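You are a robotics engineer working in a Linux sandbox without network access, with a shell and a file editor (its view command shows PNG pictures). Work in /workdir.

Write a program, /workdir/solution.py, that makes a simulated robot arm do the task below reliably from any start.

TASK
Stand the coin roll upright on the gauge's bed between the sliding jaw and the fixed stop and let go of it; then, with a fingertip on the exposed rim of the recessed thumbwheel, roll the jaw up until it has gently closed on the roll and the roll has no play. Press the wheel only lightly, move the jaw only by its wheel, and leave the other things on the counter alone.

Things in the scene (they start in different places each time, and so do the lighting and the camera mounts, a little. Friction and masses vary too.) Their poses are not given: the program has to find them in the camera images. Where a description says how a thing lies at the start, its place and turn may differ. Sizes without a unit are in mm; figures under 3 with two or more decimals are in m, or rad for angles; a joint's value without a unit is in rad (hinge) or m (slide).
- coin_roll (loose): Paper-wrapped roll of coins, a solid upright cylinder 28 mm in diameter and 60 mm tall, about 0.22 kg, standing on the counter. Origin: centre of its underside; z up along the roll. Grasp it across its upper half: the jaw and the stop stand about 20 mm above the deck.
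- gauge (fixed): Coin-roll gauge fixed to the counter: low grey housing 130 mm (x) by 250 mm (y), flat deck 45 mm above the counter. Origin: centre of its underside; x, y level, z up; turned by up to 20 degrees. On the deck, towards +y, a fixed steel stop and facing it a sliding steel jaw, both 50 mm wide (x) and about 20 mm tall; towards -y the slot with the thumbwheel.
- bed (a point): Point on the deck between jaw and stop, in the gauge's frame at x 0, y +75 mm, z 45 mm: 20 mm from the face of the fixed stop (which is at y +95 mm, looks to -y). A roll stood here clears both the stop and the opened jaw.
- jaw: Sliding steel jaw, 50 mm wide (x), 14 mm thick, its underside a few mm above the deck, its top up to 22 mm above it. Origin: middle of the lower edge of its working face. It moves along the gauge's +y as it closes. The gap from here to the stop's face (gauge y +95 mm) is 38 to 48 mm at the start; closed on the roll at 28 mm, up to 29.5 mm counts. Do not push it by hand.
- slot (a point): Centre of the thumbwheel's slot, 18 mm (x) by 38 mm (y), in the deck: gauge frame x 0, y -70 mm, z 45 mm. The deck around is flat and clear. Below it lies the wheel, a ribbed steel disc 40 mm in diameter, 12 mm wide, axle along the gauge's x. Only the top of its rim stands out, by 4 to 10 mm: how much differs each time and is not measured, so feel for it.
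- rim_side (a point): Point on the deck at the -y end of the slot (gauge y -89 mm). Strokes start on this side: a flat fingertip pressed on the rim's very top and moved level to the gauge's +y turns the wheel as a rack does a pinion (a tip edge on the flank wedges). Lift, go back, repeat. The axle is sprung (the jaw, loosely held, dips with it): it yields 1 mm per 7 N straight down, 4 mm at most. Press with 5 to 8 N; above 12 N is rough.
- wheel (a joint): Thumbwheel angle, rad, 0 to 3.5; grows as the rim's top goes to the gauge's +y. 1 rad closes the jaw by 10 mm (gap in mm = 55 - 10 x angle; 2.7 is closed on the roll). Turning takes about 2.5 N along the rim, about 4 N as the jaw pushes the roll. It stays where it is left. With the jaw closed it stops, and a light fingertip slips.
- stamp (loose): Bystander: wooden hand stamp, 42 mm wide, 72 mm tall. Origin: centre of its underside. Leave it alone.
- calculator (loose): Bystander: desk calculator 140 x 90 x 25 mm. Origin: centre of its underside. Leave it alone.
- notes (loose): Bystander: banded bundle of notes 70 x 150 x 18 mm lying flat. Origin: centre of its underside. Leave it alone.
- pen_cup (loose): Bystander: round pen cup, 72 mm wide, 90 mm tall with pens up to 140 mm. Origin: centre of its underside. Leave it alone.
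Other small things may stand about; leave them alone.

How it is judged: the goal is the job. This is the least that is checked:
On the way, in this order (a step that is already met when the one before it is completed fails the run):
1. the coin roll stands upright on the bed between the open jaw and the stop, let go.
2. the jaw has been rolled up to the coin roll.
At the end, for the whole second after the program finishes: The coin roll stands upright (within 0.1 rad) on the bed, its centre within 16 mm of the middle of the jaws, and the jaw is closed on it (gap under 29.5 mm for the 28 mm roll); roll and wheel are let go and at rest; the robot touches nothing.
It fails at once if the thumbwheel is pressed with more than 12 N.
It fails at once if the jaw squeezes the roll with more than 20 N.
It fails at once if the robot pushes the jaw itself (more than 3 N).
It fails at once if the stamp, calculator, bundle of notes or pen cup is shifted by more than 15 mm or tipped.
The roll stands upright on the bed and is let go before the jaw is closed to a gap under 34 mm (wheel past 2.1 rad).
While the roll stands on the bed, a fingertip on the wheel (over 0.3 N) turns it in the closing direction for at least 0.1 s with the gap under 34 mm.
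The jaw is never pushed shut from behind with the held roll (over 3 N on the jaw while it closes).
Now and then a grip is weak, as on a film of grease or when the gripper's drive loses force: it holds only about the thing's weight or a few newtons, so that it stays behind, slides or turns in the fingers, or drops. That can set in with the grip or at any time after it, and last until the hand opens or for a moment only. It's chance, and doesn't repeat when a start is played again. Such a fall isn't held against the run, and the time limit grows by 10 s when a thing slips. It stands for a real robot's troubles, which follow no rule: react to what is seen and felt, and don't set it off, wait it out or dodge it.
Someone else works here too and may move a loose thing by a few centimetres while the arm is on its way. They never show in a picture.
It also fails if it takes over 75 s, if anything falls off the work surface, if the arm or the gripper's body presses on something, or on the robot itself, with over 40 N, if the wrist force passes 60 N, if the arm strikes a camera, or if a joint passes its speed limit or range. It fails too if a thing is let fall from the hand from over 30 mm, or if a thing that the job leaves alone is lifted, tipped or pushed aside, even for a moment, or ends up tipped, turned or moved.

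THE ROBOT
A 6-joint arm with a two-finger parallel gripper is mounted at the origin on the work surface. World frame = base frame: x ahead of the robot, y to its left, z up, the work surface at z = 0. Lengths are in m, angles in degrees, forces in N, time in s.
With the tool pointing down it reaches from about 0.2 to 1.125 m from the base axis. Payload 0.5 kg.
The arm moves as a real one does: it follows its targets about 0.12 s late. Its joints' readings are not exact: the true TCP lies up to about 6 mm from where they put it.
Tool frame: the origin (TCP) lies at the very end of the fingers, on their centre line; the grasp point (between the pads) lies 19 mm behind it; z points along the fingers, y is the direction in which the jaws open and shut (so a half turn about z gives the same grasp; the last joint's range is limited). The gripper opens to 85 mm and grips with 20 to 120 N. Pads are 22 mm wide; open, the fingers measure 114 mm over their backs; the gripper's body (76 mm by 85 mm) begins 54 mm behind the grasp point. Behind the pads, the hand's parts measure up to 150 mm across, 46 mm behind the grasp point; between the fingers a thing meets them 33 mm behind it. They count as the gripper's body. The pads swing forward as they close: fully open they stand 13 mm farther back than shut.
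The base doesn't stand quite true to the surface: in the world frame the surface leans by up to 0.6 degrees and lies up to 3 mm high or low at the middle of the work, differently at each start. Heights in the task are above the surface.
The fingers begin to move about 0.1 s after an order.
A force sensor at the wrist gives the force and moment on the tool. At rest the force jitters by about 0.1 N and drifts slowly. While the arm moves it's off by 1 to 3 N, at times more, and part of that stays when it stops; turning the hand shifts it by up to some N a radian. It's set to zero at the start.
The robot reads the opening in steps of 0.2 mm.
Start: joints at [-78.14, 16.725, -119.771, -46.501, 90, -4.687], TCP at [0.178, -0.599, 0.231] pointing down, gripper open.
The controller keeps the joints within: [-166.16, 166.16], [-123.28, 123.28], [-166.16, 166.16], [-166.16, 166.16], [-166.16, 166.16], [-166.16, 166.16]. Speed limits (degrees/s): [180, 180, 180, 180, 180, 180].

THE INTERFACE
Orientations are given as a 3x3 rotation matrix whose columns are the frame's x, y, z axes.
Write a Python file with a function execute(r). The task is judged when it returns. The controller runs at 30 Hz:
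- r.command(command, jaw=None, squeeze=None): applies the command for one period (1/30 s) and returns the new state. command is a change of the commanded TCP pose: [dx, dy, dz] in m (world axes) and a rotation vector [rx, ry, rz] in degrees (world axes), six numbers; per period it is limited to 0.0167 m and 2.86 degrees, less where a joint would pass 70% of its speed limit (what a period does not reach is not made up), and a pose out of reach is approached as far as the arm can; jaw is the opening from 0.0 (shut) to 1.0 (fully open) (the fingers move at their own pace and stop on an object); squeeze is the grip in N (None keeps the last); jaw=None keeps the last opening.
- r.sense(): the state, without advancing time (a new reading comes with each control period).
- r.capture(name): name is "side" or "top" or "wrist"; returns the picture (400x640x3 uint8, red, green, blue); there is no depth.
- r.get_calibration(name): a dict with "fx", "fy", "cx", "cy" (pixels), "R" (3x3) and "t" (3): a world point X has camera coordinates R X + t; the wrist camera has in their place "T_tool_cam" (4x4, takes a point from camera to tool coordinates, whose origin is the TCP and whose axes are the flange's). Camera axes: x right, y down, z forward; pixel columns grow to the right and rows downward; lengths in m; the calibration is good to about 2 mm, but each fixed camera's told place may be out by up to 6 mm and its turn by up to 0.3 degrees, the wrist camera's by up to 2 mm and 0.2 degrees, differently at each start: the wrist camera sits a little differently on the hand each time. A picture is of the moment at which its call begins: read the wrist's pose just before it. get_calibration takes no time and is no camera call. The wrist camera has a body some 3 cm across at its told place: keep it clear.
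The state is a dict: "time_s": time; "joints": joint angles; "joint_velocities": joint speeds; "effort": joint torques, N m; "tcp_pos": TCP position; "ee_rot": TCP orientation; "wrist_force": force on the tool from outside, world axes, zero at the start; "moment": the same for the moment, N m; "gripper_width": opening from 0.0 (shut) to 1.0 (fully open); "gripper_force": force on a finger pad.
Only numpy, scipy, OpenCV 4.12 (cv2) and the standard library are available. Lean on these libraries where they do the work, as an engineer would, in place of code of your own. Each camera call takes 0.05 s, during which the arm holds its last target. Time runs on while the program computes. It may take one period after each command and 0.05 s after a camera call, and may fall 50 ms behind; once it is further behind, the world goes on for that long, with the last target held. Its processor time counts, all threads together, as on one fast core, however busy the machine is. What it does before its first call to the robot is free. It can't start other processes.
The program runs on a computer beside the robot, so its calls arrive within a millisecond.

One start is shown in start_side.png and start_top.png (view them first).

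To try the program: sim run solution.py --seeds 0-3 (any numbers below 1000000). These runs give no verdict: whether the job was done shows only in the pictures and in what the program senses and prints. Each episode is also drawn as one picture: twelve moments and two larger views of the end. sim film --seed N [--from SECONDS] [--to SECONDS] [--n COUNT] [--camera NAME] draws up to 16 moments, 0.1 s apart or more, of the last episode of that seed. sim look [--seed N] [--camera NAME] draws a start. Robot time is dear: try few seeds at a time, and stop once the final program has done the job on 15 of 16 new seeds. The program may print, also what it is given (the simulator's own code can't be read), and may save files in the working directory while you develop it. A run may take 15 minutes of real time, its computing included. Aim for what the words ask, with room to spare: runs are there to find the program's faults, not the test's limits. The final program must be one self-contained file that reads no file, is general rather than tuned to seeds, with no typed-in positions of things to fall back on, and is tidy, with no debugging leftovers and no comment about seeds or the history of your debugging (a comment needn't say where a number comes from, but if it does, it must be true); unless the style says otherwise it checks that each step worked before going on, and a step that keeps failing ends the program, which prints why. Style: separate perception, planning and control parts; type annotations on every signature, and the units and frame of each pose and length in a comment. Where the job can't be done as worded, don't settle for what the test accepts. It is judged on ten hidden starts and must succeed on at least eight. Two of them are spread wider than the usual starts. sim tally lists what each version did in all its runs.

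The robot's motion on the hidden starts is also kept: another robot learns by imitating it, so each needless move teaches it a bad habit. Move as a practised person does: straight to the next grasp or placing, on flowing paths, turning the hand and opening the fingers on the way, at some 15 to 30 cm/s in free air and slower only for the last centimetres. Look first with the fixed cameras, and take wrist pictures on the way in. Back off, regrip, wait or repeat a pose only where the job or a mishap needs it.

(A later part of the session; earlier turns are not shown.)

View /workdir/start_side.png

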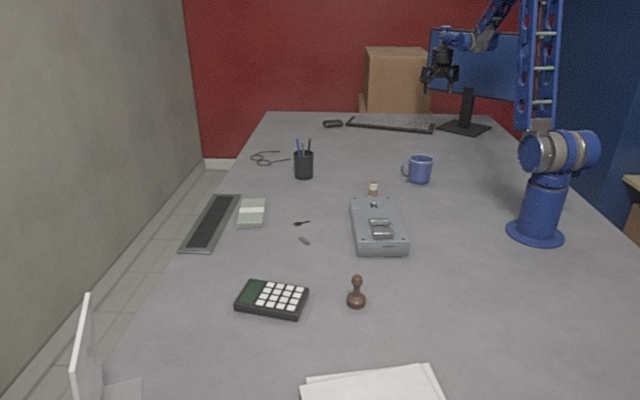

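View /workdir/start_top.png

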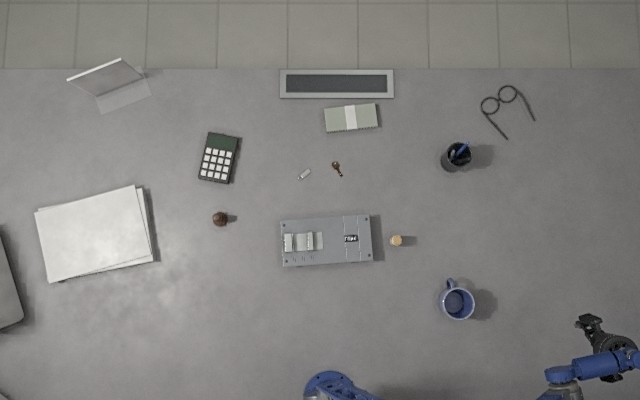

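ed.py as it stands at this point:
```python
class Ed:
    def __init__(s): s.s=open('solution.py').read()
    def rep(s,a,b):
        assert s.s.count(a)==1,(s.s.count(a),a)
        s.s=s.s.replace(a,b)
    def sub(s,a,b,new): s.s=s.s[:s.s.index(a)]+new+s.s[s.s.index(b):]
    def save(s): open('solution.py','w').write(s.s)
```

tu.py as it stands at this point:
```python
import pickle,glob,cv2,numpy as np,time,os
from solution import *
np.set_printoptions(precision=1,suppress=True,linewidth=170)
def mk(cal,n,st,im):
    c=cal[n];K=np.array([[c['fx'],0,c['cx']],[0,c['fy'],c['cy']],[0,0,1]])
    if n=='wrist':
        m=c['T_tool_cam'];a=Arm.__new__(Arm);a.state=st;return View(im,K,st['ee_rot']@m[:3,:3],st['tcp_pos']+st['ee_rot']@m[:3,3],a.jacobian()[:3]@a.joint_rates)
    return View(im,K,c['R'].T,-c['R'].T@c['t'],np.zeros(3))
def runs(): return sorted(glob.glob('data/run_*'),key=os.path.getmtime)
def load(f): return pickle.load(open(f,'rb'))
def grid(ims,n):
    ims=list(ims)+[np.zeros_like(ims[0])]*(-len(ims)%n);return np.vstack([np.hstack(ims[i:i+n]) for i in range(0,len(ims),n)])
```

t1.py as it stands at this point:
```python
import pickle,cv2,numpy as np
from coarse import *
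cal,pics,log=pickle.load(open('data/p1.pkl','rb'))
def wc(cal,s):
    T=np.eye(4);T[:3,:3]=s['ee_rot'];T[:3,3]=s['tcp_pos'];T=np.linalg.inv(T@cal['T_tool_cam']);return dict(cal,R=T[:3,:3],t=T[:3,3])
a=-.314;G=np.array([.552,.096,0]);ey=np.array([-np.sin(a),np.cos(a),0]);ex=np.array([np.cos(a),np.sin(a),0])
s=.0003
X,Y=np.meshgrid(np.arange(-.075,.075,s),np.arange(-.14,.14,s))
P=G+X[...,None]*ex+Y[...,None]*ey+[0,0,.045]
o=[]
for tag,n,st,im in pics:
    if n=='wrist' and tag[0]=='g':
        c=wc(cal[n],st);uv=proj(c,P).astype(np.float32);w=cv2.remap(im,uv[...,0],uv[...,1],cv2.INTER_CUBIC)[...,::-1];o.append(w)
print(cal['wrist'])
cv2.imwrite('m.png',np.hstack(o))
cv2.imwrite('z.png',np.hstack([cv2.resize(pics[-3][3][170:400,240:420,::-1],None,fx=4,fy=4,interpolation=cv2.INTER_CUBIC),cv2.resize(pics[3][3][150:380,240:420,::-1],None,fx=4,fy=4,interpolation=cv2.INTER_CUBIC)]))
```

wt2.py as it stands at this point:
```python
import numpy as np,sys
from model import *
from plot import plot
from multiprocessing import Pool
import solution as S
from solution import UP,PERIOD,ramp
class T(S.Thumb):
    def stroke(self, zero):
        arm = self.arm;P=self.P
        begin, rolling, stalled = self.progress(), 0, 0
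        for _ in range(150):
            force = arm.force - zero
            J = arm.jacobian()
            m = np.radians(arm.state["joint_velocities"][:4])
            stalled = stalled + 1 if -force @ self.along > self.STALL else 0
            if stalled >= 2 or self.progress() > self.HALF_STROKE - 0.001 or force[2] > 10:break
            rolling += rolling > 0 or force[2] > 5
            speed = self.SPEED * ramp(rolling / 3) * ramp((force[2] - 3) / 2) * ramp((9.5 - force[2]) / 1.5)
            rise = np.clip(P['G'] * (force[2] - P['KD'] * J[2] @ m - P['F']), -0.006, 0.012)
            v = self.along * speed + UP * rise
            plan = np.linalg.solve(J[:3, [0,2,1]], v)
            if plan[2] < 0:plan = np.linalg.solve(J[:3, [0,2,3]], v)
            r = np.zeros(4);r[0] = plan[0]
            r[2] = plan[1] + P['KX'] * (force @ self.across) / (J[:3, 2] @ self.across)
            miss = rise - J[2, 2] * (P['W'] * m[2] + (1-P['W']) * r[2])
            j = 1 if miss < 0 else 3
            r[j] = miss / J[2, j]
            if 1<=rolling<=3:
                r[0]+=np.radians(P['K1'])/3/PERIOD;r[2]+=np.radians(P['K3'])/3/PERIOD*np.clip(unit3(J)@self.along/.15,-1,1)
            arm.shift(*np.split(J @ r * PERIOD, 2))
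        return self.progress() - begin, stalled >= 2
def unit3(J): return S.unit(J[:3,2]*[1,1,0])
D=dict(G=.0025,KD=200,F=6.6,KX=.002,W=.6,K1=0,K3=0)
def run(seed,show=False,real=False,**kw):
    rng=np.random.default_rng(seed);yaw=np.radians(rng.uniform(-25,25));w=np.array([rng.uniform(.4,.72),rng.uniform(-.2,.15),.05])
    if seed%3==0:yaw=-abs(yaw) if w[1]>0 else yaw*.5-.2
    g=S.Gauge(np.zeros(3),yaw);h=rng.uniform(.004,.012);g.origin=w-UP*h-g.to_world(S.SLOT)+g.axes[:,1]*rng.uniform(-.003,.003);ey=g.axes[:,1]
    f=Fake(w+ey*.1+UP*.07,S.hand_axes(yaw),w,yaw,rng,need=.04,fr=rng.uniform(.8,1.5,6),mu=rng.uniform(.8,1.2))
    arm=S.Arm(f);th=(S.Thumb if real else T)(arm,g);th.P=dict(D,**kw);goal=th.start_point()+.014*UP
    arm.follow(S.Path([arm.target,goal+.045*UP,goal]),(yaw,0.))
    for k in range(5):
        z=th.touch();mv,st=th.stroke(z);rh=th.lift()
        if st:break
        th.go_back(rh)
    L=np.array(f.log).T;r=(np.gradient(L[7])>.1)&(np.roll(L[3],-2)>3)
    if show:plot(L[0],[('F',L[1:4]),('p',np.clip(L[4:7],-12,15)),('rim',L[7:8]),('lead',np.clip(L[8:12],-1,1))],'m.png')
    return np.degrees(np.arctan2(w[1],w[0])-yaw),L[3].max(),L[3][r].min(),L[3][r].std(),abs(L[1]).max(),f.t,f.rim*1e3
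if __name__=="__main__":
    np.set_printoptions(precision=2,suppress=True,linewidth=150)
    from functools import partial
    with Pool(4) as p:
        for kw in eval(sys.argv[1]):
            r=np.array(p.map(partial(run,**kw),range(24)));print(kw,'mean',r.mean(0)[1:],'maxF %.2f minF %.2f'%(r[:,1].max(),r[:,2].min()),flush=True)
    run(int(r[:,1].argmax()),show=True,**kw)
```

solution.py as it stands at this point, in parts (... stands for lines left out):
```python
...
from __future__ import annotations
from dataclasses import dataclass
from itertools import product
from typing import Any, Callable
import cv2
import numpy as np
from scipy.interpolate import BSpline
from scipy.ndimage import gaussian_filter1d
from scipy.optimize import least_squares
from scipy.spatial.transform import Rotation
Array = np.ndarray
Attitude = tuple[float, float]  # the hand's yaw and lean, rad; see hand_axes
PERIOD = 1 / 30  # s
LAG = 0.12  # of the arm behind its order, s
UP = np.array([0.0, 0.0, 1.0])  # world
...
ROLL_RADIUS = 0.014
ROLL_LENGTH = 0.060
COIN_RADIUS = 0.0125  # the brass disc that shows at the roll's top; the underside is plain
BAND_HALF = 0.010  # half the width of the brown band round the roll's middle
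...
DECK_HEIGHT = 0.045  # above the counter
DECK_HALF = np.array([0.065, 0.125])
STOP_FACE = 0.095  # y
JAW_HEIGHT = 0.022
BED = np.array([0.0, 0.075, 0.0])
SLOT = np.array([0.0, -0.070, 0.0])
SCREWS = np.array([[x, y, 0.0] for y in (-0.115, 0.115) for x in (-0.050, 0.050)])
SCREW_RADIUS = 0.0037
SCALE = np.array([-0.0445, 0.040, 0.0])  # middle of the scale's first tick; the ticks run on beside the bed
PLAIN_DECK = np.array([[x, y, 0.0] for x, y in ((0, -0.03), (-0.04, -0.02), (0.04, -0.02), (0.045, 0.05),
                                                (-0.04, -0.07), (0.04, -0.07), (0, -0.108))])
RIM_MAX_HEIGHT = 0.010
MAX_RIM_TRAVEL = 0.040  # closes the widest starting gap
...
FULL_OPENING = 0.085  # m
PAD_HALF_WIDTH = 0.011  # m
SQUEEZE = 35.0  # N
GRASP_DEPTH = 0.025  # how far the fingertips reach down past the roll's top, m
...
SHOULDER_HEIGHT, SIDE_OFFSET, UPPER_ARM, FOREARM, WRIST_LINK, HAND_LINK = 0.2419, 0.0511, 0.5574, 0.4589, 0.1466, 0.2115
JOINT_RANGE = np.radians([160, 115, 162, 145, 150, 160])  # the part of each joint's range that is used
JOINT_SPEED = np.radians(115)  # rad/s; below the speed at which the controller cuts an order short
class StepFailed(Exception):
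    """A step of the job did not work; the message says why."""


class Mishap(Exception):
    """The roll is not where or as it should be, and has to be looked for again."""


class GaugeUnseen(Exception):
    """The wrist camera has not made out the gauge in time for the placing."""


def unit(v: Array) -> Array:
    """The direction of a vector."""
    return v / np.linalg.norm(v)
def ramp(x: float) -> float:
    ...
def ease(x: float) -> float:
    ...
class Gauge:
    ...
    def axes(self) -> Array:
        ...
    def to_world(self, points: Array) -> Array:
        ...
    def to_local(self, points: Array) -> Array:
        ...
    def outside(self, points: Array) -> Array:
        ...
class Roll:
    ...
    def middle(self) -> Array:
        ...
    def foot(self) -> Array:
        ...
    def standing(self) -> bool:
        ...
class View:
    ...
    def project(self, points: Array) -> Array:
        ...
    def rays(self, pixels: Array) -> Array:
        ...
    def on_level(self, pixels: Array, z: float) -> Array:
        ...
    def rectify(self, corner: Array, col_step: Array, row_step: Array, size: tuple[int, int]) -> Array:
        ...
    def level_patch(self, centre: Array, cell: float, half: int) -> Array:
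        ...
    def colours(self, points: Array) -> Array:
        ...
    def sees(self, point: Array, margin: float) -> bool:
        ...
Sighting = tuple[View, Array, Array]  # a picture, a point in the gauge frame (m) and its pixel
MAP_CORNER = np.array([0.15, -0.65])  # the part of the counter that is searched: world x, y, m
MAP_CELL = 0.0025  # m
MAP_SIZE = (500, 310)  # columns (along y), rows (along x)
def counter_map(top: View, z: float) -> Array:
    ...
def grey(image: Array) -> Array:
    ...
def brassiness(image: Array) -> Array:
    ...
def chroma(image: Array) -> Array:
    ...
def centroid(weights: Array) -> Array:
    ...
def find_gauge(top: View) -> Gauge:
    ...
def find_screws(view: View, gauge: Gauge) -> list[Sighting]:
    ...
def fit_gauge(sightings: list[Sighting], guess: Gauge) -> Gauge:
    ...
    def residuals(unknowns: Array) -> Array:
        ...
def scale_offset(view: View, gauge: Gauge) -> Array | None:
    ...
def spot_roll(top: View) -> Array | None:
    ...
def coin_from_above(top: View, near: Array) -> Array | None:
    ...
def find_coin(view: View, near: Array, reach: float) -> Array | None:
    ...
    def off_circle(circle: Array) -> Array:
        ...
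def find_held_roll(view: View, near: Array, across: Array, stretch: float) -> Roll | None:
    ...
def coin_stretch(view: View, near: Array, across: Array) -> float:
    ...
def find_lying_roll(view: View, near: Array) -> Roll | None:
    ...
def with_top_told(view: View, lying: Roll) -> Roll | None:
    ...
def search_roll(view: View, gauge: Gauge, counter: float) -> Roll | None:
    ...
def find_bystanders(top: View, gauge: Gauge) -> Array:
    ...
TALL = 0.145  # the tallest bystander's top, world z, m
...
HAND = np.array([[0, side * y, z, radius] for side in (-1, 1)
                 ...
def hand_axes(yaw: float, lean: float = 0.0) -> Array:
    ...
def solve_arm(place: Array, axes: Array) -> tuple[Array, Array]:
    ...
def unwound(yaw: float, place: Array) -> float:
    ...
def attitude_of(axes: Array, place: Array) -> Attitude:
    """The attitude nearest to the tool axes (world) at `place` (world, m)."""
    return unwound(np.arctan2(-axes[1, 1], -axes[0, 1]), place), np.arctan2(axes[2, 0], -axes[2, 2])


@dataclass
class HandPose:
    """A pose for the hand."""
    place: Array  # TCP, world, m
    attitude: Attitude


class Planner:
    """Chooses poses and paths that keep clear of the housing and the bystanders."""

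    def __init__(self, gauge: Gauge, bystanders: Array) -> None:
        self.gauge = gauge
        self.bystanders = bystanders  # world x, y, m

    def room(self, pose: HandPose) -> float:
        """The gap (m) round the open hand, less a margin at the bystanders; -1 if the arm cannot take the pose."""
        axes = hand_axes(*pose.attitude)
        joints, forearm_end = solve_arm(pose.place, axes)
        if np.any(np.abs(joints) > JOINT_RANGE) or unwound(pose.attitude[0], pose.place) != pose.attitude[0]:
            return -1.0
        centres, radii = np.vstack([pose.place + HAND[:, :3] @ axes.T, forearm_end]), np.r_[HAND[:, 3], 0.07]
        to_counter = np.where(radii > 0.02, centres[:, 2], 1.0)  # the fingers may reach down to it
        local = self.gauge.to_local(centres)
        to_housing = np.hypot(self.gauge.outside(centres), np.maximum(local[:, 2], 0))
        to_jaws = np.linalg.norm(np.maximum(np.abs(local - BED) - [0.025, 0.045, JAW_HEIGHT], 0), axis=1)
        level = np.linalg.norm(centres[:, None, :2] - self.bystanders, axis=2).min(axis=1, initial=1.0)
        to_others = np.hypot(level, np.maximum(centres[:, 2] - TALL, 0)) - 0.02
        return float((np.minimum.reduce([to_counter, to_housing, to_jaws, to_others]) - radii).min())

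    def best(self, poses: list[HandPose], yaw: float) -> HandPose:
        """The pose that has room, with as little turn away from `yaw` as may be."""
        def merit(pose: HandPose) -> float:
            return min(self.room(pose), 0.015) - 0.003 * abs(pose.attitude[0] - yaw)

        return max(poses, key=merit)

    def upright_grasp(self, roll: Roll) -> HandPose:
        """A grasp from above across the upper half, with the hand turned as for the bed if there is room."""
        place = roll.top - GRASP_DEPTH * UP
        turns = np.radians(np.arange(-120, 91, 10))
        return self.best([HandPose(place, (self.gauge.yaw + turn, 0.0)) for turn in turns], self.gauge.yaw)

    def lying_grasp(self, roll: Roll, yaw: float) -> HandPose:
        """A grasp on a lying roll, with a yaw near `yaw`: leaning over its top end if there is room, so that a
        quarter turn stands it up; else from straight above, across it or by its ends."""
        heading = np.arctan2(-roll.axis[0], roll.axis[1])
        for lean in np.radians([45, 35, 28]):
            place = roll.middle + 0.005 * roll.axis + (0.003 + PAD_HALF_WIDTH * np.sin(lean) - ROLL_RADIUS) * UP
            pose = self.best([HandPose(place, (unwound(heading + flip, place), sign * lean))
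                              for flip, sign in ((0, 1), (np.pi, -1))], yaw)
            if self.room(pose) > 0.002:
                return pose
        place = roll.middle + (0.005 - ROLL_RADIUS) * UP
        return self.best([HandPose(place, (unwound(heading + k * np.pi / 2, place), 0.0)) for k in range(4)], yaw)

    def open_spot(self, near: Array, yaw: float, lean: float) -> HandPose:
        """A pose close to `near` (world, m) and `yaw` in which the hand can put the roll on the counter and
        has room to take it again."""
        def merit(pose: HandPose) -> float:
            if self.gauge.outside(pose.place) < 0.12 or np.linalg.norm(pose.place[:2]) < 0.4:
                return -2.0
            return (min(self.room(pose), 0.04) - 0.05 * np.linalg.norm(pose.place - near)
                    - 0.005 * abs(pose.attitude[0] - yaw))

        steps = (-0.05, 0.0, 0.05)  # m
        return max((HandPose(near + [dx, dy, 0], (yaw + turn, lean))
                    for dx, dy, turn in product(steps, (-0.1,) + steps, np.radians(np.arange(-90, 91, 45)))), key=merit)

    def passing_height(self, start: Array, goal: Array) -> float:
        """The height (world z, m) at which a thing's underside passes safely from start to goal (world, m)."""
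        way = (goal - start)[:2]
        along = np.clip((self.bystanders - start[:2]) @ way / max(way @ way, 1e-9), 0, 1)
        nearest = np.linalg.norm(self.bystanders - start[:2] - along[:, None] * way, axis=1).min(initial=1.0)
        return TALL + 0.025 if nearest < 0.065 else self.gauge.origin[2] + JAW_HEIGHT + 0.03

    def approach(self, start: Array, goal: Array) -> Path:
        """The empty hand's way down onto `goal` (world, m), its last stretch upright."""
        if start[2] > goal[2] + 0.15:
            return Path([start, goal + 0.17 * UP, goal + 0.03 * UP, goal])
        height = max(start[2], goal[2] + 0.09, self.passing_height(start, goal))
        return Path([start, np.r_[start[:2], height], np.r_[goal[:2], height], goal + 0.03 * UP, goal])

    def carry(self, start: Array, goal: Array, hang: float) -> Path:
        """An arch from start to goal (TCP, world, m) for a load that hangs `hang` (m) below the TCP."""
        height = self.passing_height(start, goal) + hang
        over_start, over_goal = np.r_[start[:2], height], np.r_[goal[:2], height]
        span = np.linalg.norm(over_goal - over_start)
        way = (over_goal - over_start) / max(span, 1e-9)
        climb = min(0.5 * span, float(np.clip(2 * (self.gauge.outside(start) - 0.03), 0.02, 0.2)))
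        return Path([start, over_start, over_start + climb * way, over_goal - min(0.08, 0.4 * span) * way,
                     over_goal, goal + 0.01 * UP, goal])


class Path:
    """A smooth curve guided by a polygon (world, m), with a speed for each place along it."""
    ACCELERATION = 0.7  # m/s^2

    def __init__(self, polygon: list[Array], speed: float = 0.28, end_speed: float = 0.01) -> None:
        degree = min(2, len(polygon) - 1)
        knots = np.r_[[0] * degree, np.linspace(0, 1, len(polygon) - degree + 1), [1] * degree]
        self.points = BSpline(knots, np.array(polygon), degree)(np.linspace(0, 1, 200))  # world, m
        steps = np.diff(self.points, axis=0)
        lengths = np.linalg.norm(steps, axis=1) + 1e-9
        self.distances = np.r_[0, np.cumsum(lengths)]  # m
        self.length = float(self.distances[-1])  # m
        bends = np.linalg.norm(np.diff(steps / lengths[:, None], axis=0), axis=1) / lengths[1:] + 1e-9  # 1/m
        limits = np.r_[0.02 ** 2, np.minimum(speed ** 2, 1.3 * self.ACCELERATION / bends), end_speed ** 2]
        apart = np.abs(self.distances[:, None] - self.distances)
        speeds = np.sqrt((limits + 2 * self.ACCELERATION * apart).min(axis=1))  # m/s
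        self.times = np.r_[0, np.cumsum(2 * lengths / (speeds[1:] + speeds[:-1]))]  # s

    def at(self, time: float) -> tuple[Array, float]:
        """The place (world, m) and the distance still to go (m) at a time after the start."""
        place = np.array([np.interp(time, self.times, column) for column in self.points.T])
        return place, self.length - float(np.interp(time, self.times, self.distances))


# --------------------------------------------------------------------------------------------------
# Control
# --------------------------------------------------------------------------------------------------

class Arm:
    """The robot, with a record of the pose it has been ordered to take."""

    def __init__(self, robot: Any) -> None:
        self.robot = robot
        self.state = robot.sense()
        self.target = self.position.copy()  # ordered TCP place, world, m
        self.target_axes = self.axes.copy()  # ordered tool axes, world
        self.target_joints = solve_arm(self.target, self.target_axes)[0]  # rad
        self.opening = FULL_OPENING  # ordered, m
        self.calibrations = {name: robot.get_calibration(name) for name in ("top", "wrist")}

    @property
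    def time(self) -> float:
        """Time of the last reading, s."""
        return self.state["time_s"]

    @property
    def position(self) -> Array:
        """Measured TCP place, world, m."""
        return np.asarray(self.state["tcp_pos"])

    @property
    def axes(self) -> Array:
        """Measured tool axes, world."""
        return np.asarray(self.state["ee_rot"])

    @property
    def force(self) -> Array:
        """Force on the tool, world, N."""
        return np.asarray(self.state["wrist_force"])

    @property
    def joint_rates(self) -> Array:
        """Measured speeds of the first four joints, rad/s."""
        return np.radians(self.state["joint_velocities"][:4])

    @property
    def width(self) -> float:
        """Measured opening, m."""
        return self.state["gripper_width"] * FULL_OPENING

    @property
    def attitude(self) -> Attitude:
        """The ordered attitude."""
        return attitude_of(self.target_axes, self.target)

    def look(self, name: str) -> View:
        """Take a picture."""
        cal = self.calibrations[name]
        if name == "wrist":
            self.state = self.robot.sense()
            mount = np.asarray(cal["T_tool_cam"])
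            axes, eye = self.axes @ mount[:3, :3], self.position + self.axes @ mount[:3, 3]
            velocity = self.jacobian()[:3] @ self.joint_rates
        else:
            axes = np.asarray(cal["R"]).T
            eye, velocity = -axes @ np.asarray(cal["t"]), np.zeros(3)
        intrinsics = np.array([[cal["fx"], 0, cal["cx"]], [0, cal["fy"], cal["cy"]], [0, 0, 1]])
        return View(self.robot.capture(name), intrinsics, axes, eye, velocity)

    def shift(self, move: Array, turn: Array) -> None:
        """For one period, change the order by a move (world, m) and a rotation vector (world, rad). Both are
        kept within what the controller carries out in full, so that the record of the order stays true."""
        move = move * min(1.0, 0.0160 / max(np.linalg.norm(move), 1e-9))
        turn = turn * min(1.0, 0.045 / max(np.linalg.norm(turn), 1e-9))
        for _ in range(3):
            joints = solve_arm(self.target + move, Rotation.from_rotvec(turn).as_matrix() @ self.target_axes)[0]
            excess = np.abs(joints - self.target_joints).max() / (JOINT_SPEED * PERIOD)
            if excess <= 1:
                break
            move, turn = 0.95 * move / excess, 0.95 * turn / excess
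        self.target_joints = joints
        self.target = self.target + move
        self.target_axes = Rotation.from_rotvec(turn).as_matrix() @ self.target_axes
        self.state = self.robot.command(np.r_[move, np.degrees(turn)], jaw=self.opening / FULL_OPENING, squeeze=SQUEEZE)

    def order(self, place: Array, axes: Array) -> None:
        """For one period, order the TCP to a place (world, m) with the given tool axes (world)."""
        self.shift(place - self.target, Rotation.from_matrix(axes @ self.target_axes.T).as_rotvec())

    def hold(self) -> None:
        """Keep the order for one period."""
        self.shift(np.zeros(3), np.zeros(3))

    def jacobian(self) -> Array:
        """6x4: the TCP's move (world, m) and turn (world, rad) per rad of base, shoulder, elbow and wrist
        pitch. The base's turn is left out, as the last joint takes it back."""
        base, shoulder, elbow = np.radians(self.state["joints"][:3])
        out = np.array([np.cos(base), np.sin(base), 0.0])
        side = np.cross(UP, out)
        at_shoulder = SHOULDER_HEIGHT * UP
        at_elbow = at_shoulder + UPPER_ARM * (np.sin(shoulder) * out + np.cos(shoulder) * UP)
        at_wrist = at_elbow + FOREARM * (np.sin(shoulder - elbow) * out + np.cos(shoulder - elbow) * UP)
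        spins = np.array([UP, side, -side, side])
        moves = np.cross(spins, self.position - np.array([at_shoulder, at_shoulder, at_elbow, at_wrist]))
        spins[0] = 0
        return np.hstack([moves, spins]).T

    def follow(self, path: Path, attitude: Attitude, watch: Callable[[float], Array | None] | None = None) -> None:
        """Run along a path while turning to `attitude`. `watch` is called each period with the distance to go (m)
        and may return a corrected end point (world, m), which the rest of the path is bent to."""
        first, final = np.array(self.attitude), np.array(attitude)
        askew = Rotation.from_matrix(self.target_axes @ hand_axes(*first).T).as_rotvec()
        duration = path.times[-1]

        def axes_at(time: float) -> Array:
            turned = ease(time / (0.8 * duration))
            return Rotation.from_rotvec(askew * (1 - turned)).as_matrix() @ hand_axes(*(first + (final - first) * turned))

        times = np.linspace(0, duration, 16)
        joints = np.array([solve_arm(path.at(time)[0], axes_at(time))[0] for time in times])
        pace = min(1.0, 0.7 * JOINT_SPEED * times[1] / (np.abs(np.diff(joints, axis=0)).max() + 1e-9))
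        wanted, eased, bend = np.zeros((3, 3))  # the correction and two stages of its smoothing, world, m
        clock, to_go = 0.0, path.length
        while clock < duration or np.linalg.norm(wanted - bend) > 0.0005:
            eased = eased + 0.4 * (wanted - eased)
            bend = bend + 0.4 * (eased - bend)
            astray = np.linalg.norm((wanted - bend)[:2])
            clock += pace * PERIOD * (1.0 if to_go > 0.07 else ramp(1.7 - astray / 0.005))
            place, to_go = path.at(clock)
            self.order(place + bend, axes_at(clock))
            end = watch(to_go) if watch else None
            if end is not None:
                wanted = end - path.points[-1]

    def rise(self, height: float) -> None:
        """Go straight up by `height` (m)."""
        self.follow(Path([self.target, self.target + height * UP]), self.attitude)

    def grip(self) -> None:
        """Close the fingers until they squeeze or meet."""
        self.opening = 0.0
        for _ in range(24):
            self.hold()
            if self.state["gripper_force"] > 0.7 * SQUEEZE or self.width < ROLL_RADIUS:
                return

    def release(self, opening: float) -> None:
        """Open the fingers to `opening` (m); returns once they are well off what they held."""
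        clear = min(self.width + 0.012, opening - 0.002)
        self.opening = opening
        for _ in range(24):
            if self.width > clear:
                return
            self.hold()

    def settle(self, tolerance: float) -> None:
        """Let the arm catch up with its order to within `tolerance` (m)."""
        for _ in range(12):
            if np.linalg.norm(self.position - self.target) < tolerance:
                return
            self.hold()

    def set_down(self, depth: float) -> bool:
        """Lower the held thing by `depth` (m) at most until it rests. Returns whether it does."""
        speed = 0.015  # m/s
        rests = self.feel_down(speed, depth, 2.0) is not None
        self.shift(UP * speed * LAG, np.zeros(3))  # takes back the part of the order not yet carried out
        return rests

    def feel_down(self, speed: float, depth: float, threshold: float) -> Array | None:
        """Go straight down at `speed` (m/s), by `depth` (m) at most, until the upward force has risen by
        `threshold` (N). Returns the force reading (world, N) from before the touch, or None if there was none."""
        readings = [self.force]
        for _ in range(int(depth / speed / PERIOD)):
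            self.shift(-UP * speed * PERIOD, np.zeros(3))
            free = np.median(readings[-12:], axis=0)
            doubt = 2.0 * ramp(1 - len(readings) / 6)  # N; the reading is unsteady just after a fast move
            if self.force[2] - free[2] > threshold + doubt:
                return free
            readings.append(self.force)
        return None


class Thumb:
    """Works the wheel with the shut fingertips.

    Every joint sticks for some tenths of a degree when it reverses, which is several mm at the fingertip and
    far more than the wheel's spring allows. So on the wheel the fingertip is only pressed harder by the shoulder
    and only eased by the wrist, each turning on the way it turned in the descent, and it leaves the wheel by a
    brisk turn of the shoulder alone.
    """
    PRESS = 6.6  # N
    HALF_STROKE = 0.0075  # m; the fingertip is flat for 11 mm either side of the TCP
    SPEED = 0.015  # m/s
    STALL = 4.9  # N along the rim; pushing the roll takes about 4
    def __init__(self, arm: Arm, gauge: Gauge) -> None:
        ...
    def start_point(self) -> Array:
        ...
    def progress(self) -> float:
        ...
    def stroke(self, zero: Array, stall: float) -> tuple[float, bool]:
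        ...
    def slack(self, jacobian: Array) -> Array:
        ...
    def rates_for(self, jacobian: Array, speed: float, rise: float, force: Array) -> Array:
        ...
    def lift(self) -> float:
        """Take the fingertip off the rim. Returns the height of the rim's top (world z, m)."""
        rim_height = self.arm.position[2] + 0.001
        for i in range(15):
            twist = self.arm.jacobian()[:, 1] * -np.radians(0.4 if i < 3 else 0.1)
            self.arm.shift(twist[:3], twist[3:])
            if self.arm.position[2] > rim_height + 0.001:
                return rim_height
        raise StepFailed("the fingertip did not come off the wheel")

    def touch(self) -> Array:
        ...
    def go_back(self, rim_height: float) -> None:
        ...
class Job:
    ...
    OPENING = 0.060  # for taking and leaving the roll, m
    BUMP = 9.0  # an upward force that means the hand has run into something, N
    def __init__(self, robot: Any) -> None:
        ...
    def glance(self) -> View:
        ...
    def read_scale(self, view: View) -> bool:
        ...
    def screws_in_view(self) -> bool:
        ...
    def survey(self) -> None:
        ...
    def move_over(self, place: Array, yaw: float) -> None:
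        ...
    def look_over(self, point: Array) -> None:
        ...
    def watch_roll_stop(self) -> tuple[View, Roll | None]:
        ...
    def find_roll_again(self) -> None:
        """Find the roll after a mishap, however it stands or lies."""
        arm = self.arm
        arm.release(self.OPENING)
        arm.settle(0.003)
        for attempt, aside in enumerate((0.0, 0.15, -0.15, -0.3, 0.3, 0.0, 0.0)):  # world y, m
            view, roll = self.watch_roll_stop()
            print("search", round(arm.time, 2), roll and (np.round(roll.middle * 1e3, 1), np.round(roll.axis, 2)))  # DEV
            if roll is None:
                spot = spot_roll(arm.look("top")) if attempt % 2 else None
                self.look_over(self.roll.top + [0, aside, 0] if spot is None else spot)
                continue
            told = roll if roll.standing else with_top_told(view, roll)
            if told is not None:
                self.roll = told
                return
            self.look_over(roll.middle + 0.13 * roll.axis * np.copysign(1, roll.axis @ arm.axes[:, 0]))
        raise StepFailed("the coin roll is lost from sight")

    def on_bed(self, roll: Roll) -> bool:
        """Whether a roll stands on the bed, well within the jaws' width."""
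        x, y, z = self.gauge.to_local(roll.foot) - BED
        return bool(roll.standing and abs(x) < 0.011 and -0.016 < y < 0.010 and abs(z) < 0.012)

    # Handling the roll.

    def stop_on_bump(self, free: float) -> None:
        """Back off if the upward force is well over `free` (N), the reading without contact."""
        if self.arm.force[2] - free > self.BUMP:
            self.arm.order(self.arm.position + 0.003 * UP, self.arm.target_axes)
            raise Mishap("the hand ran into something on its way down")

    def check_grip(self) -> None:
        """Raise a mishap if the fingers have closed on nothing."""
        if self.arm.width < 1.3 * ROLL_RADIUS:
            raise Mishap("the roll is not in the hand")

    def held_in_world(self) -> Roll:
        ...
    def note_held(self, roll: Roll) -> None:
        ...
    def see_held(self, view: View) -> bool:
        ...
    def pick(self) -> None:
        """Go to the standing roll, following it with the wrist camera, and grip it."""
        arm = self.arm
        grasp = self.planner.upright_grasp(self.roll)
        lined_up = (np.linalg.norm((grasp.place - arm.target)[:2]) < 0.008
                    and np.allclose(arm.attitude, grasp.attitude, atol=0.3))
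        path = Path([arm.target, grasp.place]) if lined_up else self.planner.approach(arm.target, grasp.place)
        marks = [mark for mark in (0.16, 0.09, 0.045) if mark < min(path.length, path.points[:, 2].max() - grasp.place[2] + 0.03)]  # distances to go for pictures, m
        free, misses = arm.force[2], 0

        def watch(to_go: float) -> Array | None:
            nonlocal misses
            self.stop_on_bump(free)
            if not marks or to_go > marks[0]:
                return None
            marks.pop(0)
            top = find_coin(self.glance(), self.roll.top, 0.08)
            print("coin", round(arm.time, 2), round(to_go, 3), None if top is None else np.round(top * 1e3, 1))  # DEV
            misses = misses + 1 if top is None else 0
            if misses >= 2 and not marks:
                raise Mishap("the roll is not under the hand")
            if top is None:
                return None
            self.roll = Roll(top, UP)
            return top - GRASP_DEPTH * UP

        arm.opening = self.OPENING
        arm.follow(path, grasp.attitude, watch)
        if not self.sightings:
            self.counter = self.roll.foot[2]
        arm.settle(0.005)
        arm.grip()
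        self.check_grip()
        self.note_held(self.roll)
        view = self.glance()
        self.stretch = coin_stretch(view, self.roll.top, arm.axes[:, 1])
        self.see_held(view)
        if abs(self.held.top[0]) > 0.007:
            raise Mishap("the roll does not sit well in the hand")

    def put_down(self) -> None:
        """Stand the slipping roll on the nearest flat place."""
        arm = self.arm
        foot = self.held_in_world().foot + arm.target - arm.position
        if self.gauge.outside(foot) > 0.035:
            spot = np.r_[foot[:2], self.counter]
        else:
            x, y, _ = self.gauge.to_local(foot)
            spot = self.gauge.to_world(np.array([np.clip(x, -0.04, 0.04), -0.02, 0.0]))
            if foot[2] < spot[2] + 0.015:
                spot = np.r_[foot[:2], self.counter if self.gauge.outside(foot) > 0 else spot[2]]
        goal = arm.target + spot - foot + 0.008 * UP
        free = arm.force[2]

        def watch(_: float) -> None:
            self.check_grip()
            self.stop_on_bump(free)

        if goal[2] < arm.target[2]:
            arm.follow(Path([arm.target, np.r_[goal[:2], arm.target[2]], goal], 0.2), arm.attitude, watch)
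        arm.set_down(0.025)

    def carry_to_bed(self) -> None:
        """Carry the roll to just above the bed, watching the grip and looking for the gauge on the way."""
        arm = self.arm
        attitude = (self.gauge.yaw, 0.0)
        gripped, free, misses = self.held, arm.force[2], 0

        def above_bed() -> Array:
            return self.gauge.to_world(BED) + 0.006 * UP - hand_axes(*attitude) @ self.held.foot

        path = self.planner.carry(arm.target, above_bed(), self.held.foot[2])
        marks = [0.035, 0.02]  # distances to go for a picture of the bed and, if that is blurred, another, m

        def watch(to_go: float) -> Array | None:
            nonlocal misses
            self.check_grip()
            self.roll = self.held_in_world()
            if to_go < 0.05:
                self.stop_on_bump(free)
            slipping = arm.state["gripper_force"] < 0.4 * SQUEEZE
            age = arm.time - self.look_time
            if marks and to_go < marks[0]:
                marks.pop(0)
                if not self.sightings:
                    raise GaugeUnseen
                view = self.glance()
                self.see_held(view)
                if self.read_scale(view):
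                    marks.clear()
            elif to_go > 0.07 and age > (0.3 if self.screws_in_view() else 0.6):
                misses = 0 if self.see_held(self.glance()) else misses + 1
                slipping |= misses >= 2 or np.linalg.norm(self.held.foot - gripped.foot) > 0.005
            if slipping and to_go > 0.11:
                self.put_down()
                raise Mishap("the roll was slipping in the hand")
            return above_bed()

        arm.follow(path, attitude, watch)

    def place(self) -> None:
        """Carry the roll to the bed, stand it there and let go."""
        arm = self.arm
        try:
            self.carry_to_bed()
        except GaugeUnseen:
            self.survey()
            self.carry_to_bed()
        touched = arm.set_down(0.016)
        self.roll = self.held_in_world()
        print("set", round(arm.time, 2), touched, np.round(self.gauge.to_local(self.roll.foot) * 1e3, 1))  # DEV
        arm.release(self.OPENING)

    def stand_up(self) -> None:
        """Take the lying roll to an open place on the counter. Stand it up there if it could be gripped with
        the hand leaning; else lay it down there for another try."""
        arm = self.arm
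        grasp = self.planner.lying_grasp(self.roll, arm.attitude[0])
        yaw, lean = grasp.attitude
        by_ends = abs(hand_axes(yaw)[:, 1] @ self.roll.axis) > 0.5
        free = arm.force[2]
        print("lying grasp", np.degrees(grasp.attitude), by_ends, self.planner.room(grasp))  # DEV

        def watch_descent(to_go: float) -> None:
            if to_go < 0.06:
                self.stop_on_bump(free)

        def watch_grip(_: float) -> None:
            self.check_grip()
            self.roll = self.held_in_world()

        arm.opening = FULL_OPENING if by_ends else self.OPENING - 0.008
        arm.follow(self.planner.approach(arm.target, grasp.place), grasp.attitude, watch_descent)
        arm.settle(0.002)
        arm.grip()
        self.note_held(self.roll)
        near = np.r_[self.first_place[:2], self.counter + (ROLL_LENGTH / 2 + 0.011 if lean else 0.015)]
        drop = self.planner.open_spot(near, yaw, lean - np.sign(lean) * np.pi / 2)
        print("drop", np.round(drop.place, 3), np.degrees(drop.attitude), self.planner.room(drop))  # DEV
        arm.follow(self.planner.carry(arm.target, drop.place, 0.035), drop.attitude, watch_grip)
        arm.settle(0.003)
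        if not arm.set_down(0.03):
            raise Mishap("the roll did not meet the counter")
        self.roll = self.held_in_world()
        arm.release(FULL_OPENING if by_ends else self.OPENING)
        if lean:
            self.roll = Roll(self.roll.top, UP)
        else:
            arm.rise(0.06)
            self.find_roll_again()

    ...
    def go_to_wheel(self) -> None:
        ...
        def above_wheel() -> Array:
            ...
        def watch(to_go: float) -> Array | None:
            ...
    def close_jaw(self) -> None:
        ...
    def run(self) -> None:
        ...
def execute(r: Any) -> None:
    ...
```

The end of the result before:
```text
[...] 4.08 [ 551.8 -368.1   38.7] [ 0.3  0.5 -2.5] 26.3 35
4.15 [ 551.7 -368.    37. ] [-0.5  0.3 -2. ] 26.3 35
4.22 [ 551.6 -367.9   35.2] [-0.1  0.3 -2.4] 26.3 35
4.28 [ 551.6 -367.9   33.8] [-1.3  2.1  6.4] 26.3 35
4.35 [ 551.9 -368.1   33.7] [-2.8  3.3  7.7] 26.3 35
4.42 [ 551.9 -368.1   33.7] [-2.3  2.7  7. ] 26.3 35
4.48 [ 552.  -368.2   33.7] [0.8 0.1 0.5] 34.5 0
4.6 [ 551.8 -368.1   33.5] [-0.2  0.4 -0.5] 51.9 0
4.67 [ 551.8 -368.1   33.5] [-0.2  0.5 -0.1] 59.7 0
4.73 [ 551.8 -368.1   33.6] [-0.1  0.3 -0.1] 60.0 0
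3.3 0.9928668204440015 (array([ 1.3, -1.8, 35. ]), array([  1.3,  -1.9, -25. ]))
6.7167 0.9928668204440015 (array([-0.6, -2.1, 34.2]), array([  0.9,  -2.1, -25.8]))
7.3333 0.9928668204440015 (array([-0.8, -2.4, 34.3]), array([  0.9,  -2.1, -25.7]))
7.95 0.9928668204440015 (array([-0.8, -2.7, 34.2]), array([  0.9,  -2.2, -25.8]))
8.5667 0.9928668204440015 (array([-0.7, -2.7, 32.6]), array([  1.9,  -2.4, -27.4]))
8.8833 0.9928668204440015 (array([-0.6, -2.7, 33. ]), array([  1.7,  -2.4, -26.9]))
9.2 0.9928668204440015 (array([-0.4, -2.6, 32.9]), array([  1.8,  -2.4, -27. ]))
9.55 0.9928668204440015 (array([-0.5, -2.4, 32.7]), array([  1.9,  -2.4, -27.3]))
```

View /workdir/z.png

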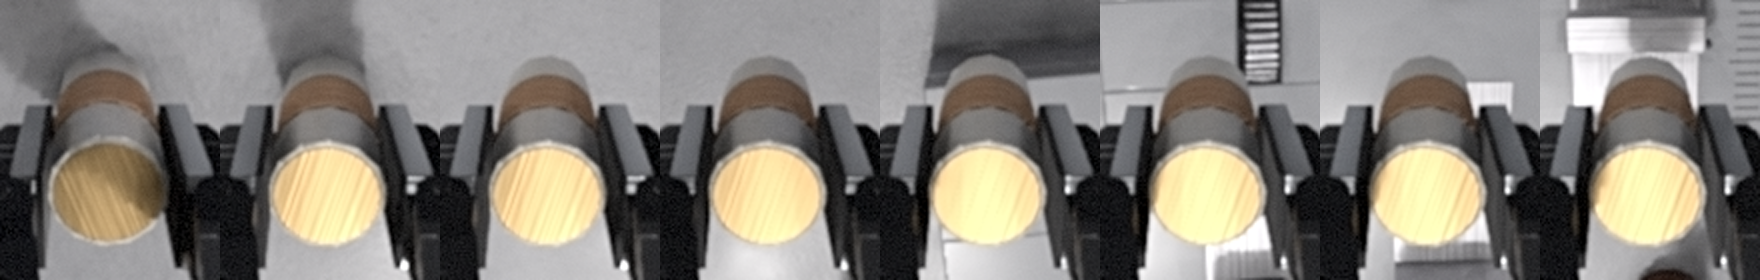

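```bash
cd /workdir; python3 - <<'E'
from ed import Ed
e=Ed()
e.rep('''class GaugeUnseen(''','''class Bump(Mishap):
    """The hand or its load has run into something on the way down."""


class GaugeUnseen(''')
e.sub("    def stop_on_bump(","    def check_grip",'''    def stop_on_bump(self) -> None:
        """Back off if something pushes the hand up."""
        if self.arm.force[2] > self.BUMP:
            self.arm.order(self.arm.position + 0.002 * UP, self.arm.target_axes)
            raise Bump("the hand ran into something on its way down")

''')
e.s=e.s.replace("stop_on_bump(free)","stop_on_bump()").replace("        free = arm.force[2]\n","")
e.rep("free, misses = arm.force[2], 0\n\n        def watch(to_go: float) -> Array | None:\n            nonlocal misses\n            self.stop_on_bump()","misses = 0\n\n        def watch(to_go: float) -> Array | None:\n            nonlocal misses\n            if to_go < min(0.06, path.length - 0.02):\n                self.stop_on_bump()")
e.rep('''            self.roll = Roll(top, UP)
            return top - GRASP_DEPTH * UP
''','''            self.roll = Roll(top, UP)
            place = top - GRASP_DEPTH * UP
            if self.planner.room(HandPose(place, grasp.attitude)) < min(0.0, self.planner.room(grasp) - 0.01):
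                raise Mishap("the roll has been moved too close to something for this grasp")
            return place
''')
e.sub("        gripped, free, misses","        def above_bed",'''        gripped = self.held
        misses = weak = 0  # pictures in a row without the roll; periods in a row with too little squeeze

''')
e.sub("            nonlocal misses\n            self.check_grip()","            if marks and to_go",'''            nonlocal misses, weak
            self.check_grip()
            self.roll = self.held_in_world()
            if to_go < 0.05:
                self.stop_on_bump()
            was_weak = weak > 0
            weak = weak + 1 if arm.state["gripper_force"] < 0.6 * SQUEEZE else 0
            slipping = weak >= 4
            due = (was_weak and not weak) or arm.time - self.look_time > (0.3 if self.screws_in_view() else 0.6)
''')
e.rep("elif to_go > 0.07 and age > (0.3 if self.screws_in_view() else 0.6):","elif to_go > 0.07 and due:")
e.sub("        try:\n            self.carry_to_bed()","        self.roll = self.held_in_world()\n        print(\"set\"",'''        for _ in range(3):
            try:
                self.carry_to_bed()
                arm.set_down(0.016)
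                break
            except GaugeUnseen:
                self.survey()
            except Bump:
                if self.gauge.to_local(self.held_in_world().foot)[2] < JAW_HEIGHT / 2:
                    break
                arm.rise(0.03)
        else:
            self.put_down()
            raise Mishap("the roll does not go down between the jaw and the stop")
''')
e.rep("round(arm.time, 2), touched,","round(arm.time, 2),")
e.rep("PRESS = 6.6","PRESS = 6.5")
e.rep('''            twist = self.arm.jacobian()[:, 1] * -np.radians(0.4 if i < 3 else 0.1)
            self.arm.shift(twist[:3], twist[3:])
''','''            jacobian = self.arm.jacobian()
            turns = np.radians([0.0, -0.4 if i < 3 else -0.1, 0.0, 0.0])
            if i == 0:
                turns -= self.slack(jacobian)
            self.arm.shift(*np.split(jacobian @ turns, 2))
''')
e.rep('"""Take the fingertip off the rim. Returns','"""Stop pushing and take the fingertip off the rim. Returns')
e.save()
E
export OMP_NUM_THREADS=1; sed -i 's/th.stroke(z)/th.stroke(z,4.9)/' wt2.py; python3 wt2.py "[dict(real=True)]"
mkdir -p looks; for s in $(seq 100 147); do f=$(sim look --seed $s --camera top | cut -d' ' -f2); mv $f looks/$s.png; done
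python3 - <<'E'
from tu import *
cal,pics,log=load('data/p1.pkl');out=[]
for i in range(100,148):
    v=mk(cal,'top',None,cv2.imread(f'looks/{i}.png')[...,::-1].copy())
    g=find_gauge(v);r=spot_roll(v);b=find_bystanders(v,g);P=Planner(g,b);h=P.upright_grasp(Roll(r,UP))
    brass = brassiness(counter_map(v, ROLL_LENGTH));bl=cv2.GaussianBlur(brass, (0, 0), 2) - cv2.GaussianBlur(brass, (0, 0), 8);_,p1,_,l=cv2.minMaxLoc(bl);cv2.circle(bl,l,15,0,-1)
    print(i,round(p1),round(bl.max()),g.origin[:2]*1e3,round(np.degrees(g.yaw)),'turn',round(np.degrees(h.attitude[0]-g.yaw)),'room',round(P.room(h)*1e3),'pass',round(P.passing_height(r,g.to_world(BED)),3),'wheel',round(P.room(HandPose(g.to_world(SLOT)+.03*UP,(g.yaw,0)))*1e3),'J',np.degrees(solve_arm(g.to_world(BED)+.03*UP,hand_axes(g.yaw))[0])[[2,5]])
    im=v.image[...,::-1].copy()
    for p in b:cv2.circle(im,v.project(np.r_[p,.07]).round().astype(int),0,(0,255,0))
    for p in list(g.to_world(SCREWS))+[r]:cv2.circle(im,v.project(p).round().astype(int),6,(0,0,255),2)
    out.append(cv2.putText(cv2.resize(im[70:370,150:540],None,fx=.64,fy=.64,interpolation=cv2.INTER_AREA),str(i),(3,185),0,.5,(0,0,0)))
cv2.imwrite('m.png',grid(out,8))
E
```

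View /workdir/m.png

```text
{'real': True} mean [ 7.22  5.4   0.39  3.67  9.95 40.02] maxF 7.67 minF 4.73
100 42 9 [687.5  15. ] -16 turn 0 room 81 pass 0.097 wheel 29 J [-113.   109.1]
101 49 10 [660. -30.] 4 turn 0 room 81 pass 0.097 wheel 29 J [-120.7   85.7]
102 49 13 [465.  -42.5] -6 turn 0 room 81 pass 0.097 wheel 29 J [-144.    93.9]
103 41 16 [502.5  87.5] 16 turn 0 room 27 pass 0.097 wheel 29 J [-139.9   86.3]
104 55 19 [487.5 -57.5] -15 turn 0 room 58 pass 0.097 wheel 29 J [-139.9  100.9]
105 36 10 [605.   -7.5] 0 turn 0 room 36 pass 0.097 wheel 29 J [-127.    91.6]
106 35 11 [690. -80.] 1 turn -10 room 15 pass 0.097 wheel 29 J [-116.4   84.1]
107 34 16 [500.  -17.5] 10 turn 0 room 54 pass 0.097 wheel 29 J [-142.    80.6]
108 38 10 [667.5  -7.5] -6 turn 0 room 60 pass 0.097 wheel 29 J [-117.7   97.6]
109 48 10 [677.5  22.5] -7 turn 0 room 53 pass 0.097 wheel 29 J [-115.7  101.3]
110 50 9 [587.5  97.5] 1 turn 0 room 60 pass 0.097 wheel 29 J [-126.7  100.4]
111 47 17 [485.  -12.5] 7 turn 0 room 81 pass 0.097 wheel 29 J [-143.4   83.8]
112 32 9 [602.5 -20. ] -19 turn 0 room 38 pass 0.17 wheel 29 J [-124.4  108.7]
113 37 12 [487.5  37.5] 5 turn 30 room 18 pass 0.097 wheel 29 J [-141.5   92.2]
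114 28 10 [ 737.5 -140. ] -24 turn 0 room 31 pass 0.097 wheel 29 J [-104.9  104.6]
115 35 5 [560.   77.5] 15 turn 0 room 81 pass 0.097 wheel 29 J [-133.1   85.3]
116 28 12 [525.   5.] 20 turn -10 room 23 pass 0.097 wheel 29 J [-140.1   72.8]
117 51 10 [512.5  37.5] -5 turn 0 room 34 pass 0.097 wheel 29 J [-136.9  101.7]
118 29 11 [525.  107.5] -9 turn -30 room -5 pass 0.17 wheel 29 J [-132.4  112.3]
119 41 14 [617.5  52.5] -12 turn 0 room -13 pass 0.17 wheel 29 J [-122.1  109.2]
120 45 11 [520.  -67.5] 7 turn 0 room 12 pass 0.097 wheel 29 J [-139.5   77.5]
121 30 14 [502.5 -47.5] 5 turn 0 room 54 pass 0.097 wheel 29 J [-141.2   82.2]
122 31 8 [620. -45.] -10 turn 0 room 69 pass 0.097 wheel 29 J [-123.7   98. ]
123 43 11 [655.  -62.5] -12 turn -40 room -13 pass 0.17 wheel 29 J [-118.7   99. ]
124 44 10 [490.   82.5] 11 turn 0 room 81 pass 0.097 wheel 29 J [-140.7   91.1]
125 29 8 [530.  127.5] -10 turn 0 room 24 pass 0.097 wheel 29 J [-130.8  115.3]
126 41 18 [472.5  85. ] 21 turn 0 room 31 pass 0.097 wheel 29 J [-144.3   81.7]
127 33 8 [495.  117.5] 18 turn -30 room 16 pass 0.097 wheel 29 J [-139.7   88.5]
128 42 12 [597.5 -47.5] -4 turn -30 room 4 pass 0.097 wheel 29 J [-127.7   91.5]
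129 40 11 [ 647.5 -120. ] 18 turn -20 room 18 pass 0.097 wheel 29 J [-124.6   63.4]
130 36 10 [542.5 -12.5] -4 turn 0 room 78 pass 0.097 wheel 29 J [-134.4   94.9]
131 42 11 [612.5 -10. ] -14 turn 0 room 81 pass 0.097 wheel 29 J [-123.8  104.8]
132 40 16 [480.  55.] 18 turn 0 room 67 pass 0.097 wheel 29 J [-143.9   81.8]
133 37 11 [632.5 -42.5] 5 turn 0 room 31 pass 0.097 wheel 29 J [-124.6   83.3]
134 46 9 [620.  137.5] 12 turn 0 room 28 pass 0.097 wheel 29 J [-123.    92.2]
135 35 10 [475.  30.] 21 turn 0 room 46 pass 0.097 wheel 29 J [-145.9   74.9]
136 37 11 [ 627.5 -112.5] -4 turn 0 room 37 pass 0.097 wheel 29 J [-123.7   85.7]
137 37 22 [497.5 -70. ] 6 turn 0 room 81 pass 0.097 wheel 29 J [-142.1   78.3]
138 30 8 [565. 140.] 19 turn 0 room 38 pass 0.097 wheel 29 J [-130.6   87.5]
139 37 9 [617.5 -35. ] -18 turn 0 room 29 pass 0.097 wheel 29 J [-122.8  106.2]
140 35 18 [465.   27.5] -10 turn -30 room -25 pass 0.17 wheel 29 J [-142.2  106. ]
141 34 11 [590. -60.] -12 turn -30 room 20 pass 0.097 wheel 29 J [-127.3   98.9]
142 39 11 [630.  15.] 19 turn 0 room 81 pass 0.097 wheel 29 J [-126.6   74.5]
143 51 12 [515.  132.5] 7 turn 0 room 81 pass 0.097 wheel 29 J [-135.    99.4]
144 33 11 [ 525. -125.] -15 turn 0 room 43 pass 0.097 wheel 29 J [-134.9   94.1]
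145 41 17 [ 487.5 -105. ] -10 turn 0 room 17 pass 0.097 wheel 29 J [-140.6   90.6]
146 32 8 [677.5 125. ] -6 turn 0 room 81 pass 0.097 wheel 29 J [-112.9  108.4]
147 44 16 [615.  147.5] 4 turn 0 room 53 pass 0.097 wheel 29 J [-121.7  101.8]
```

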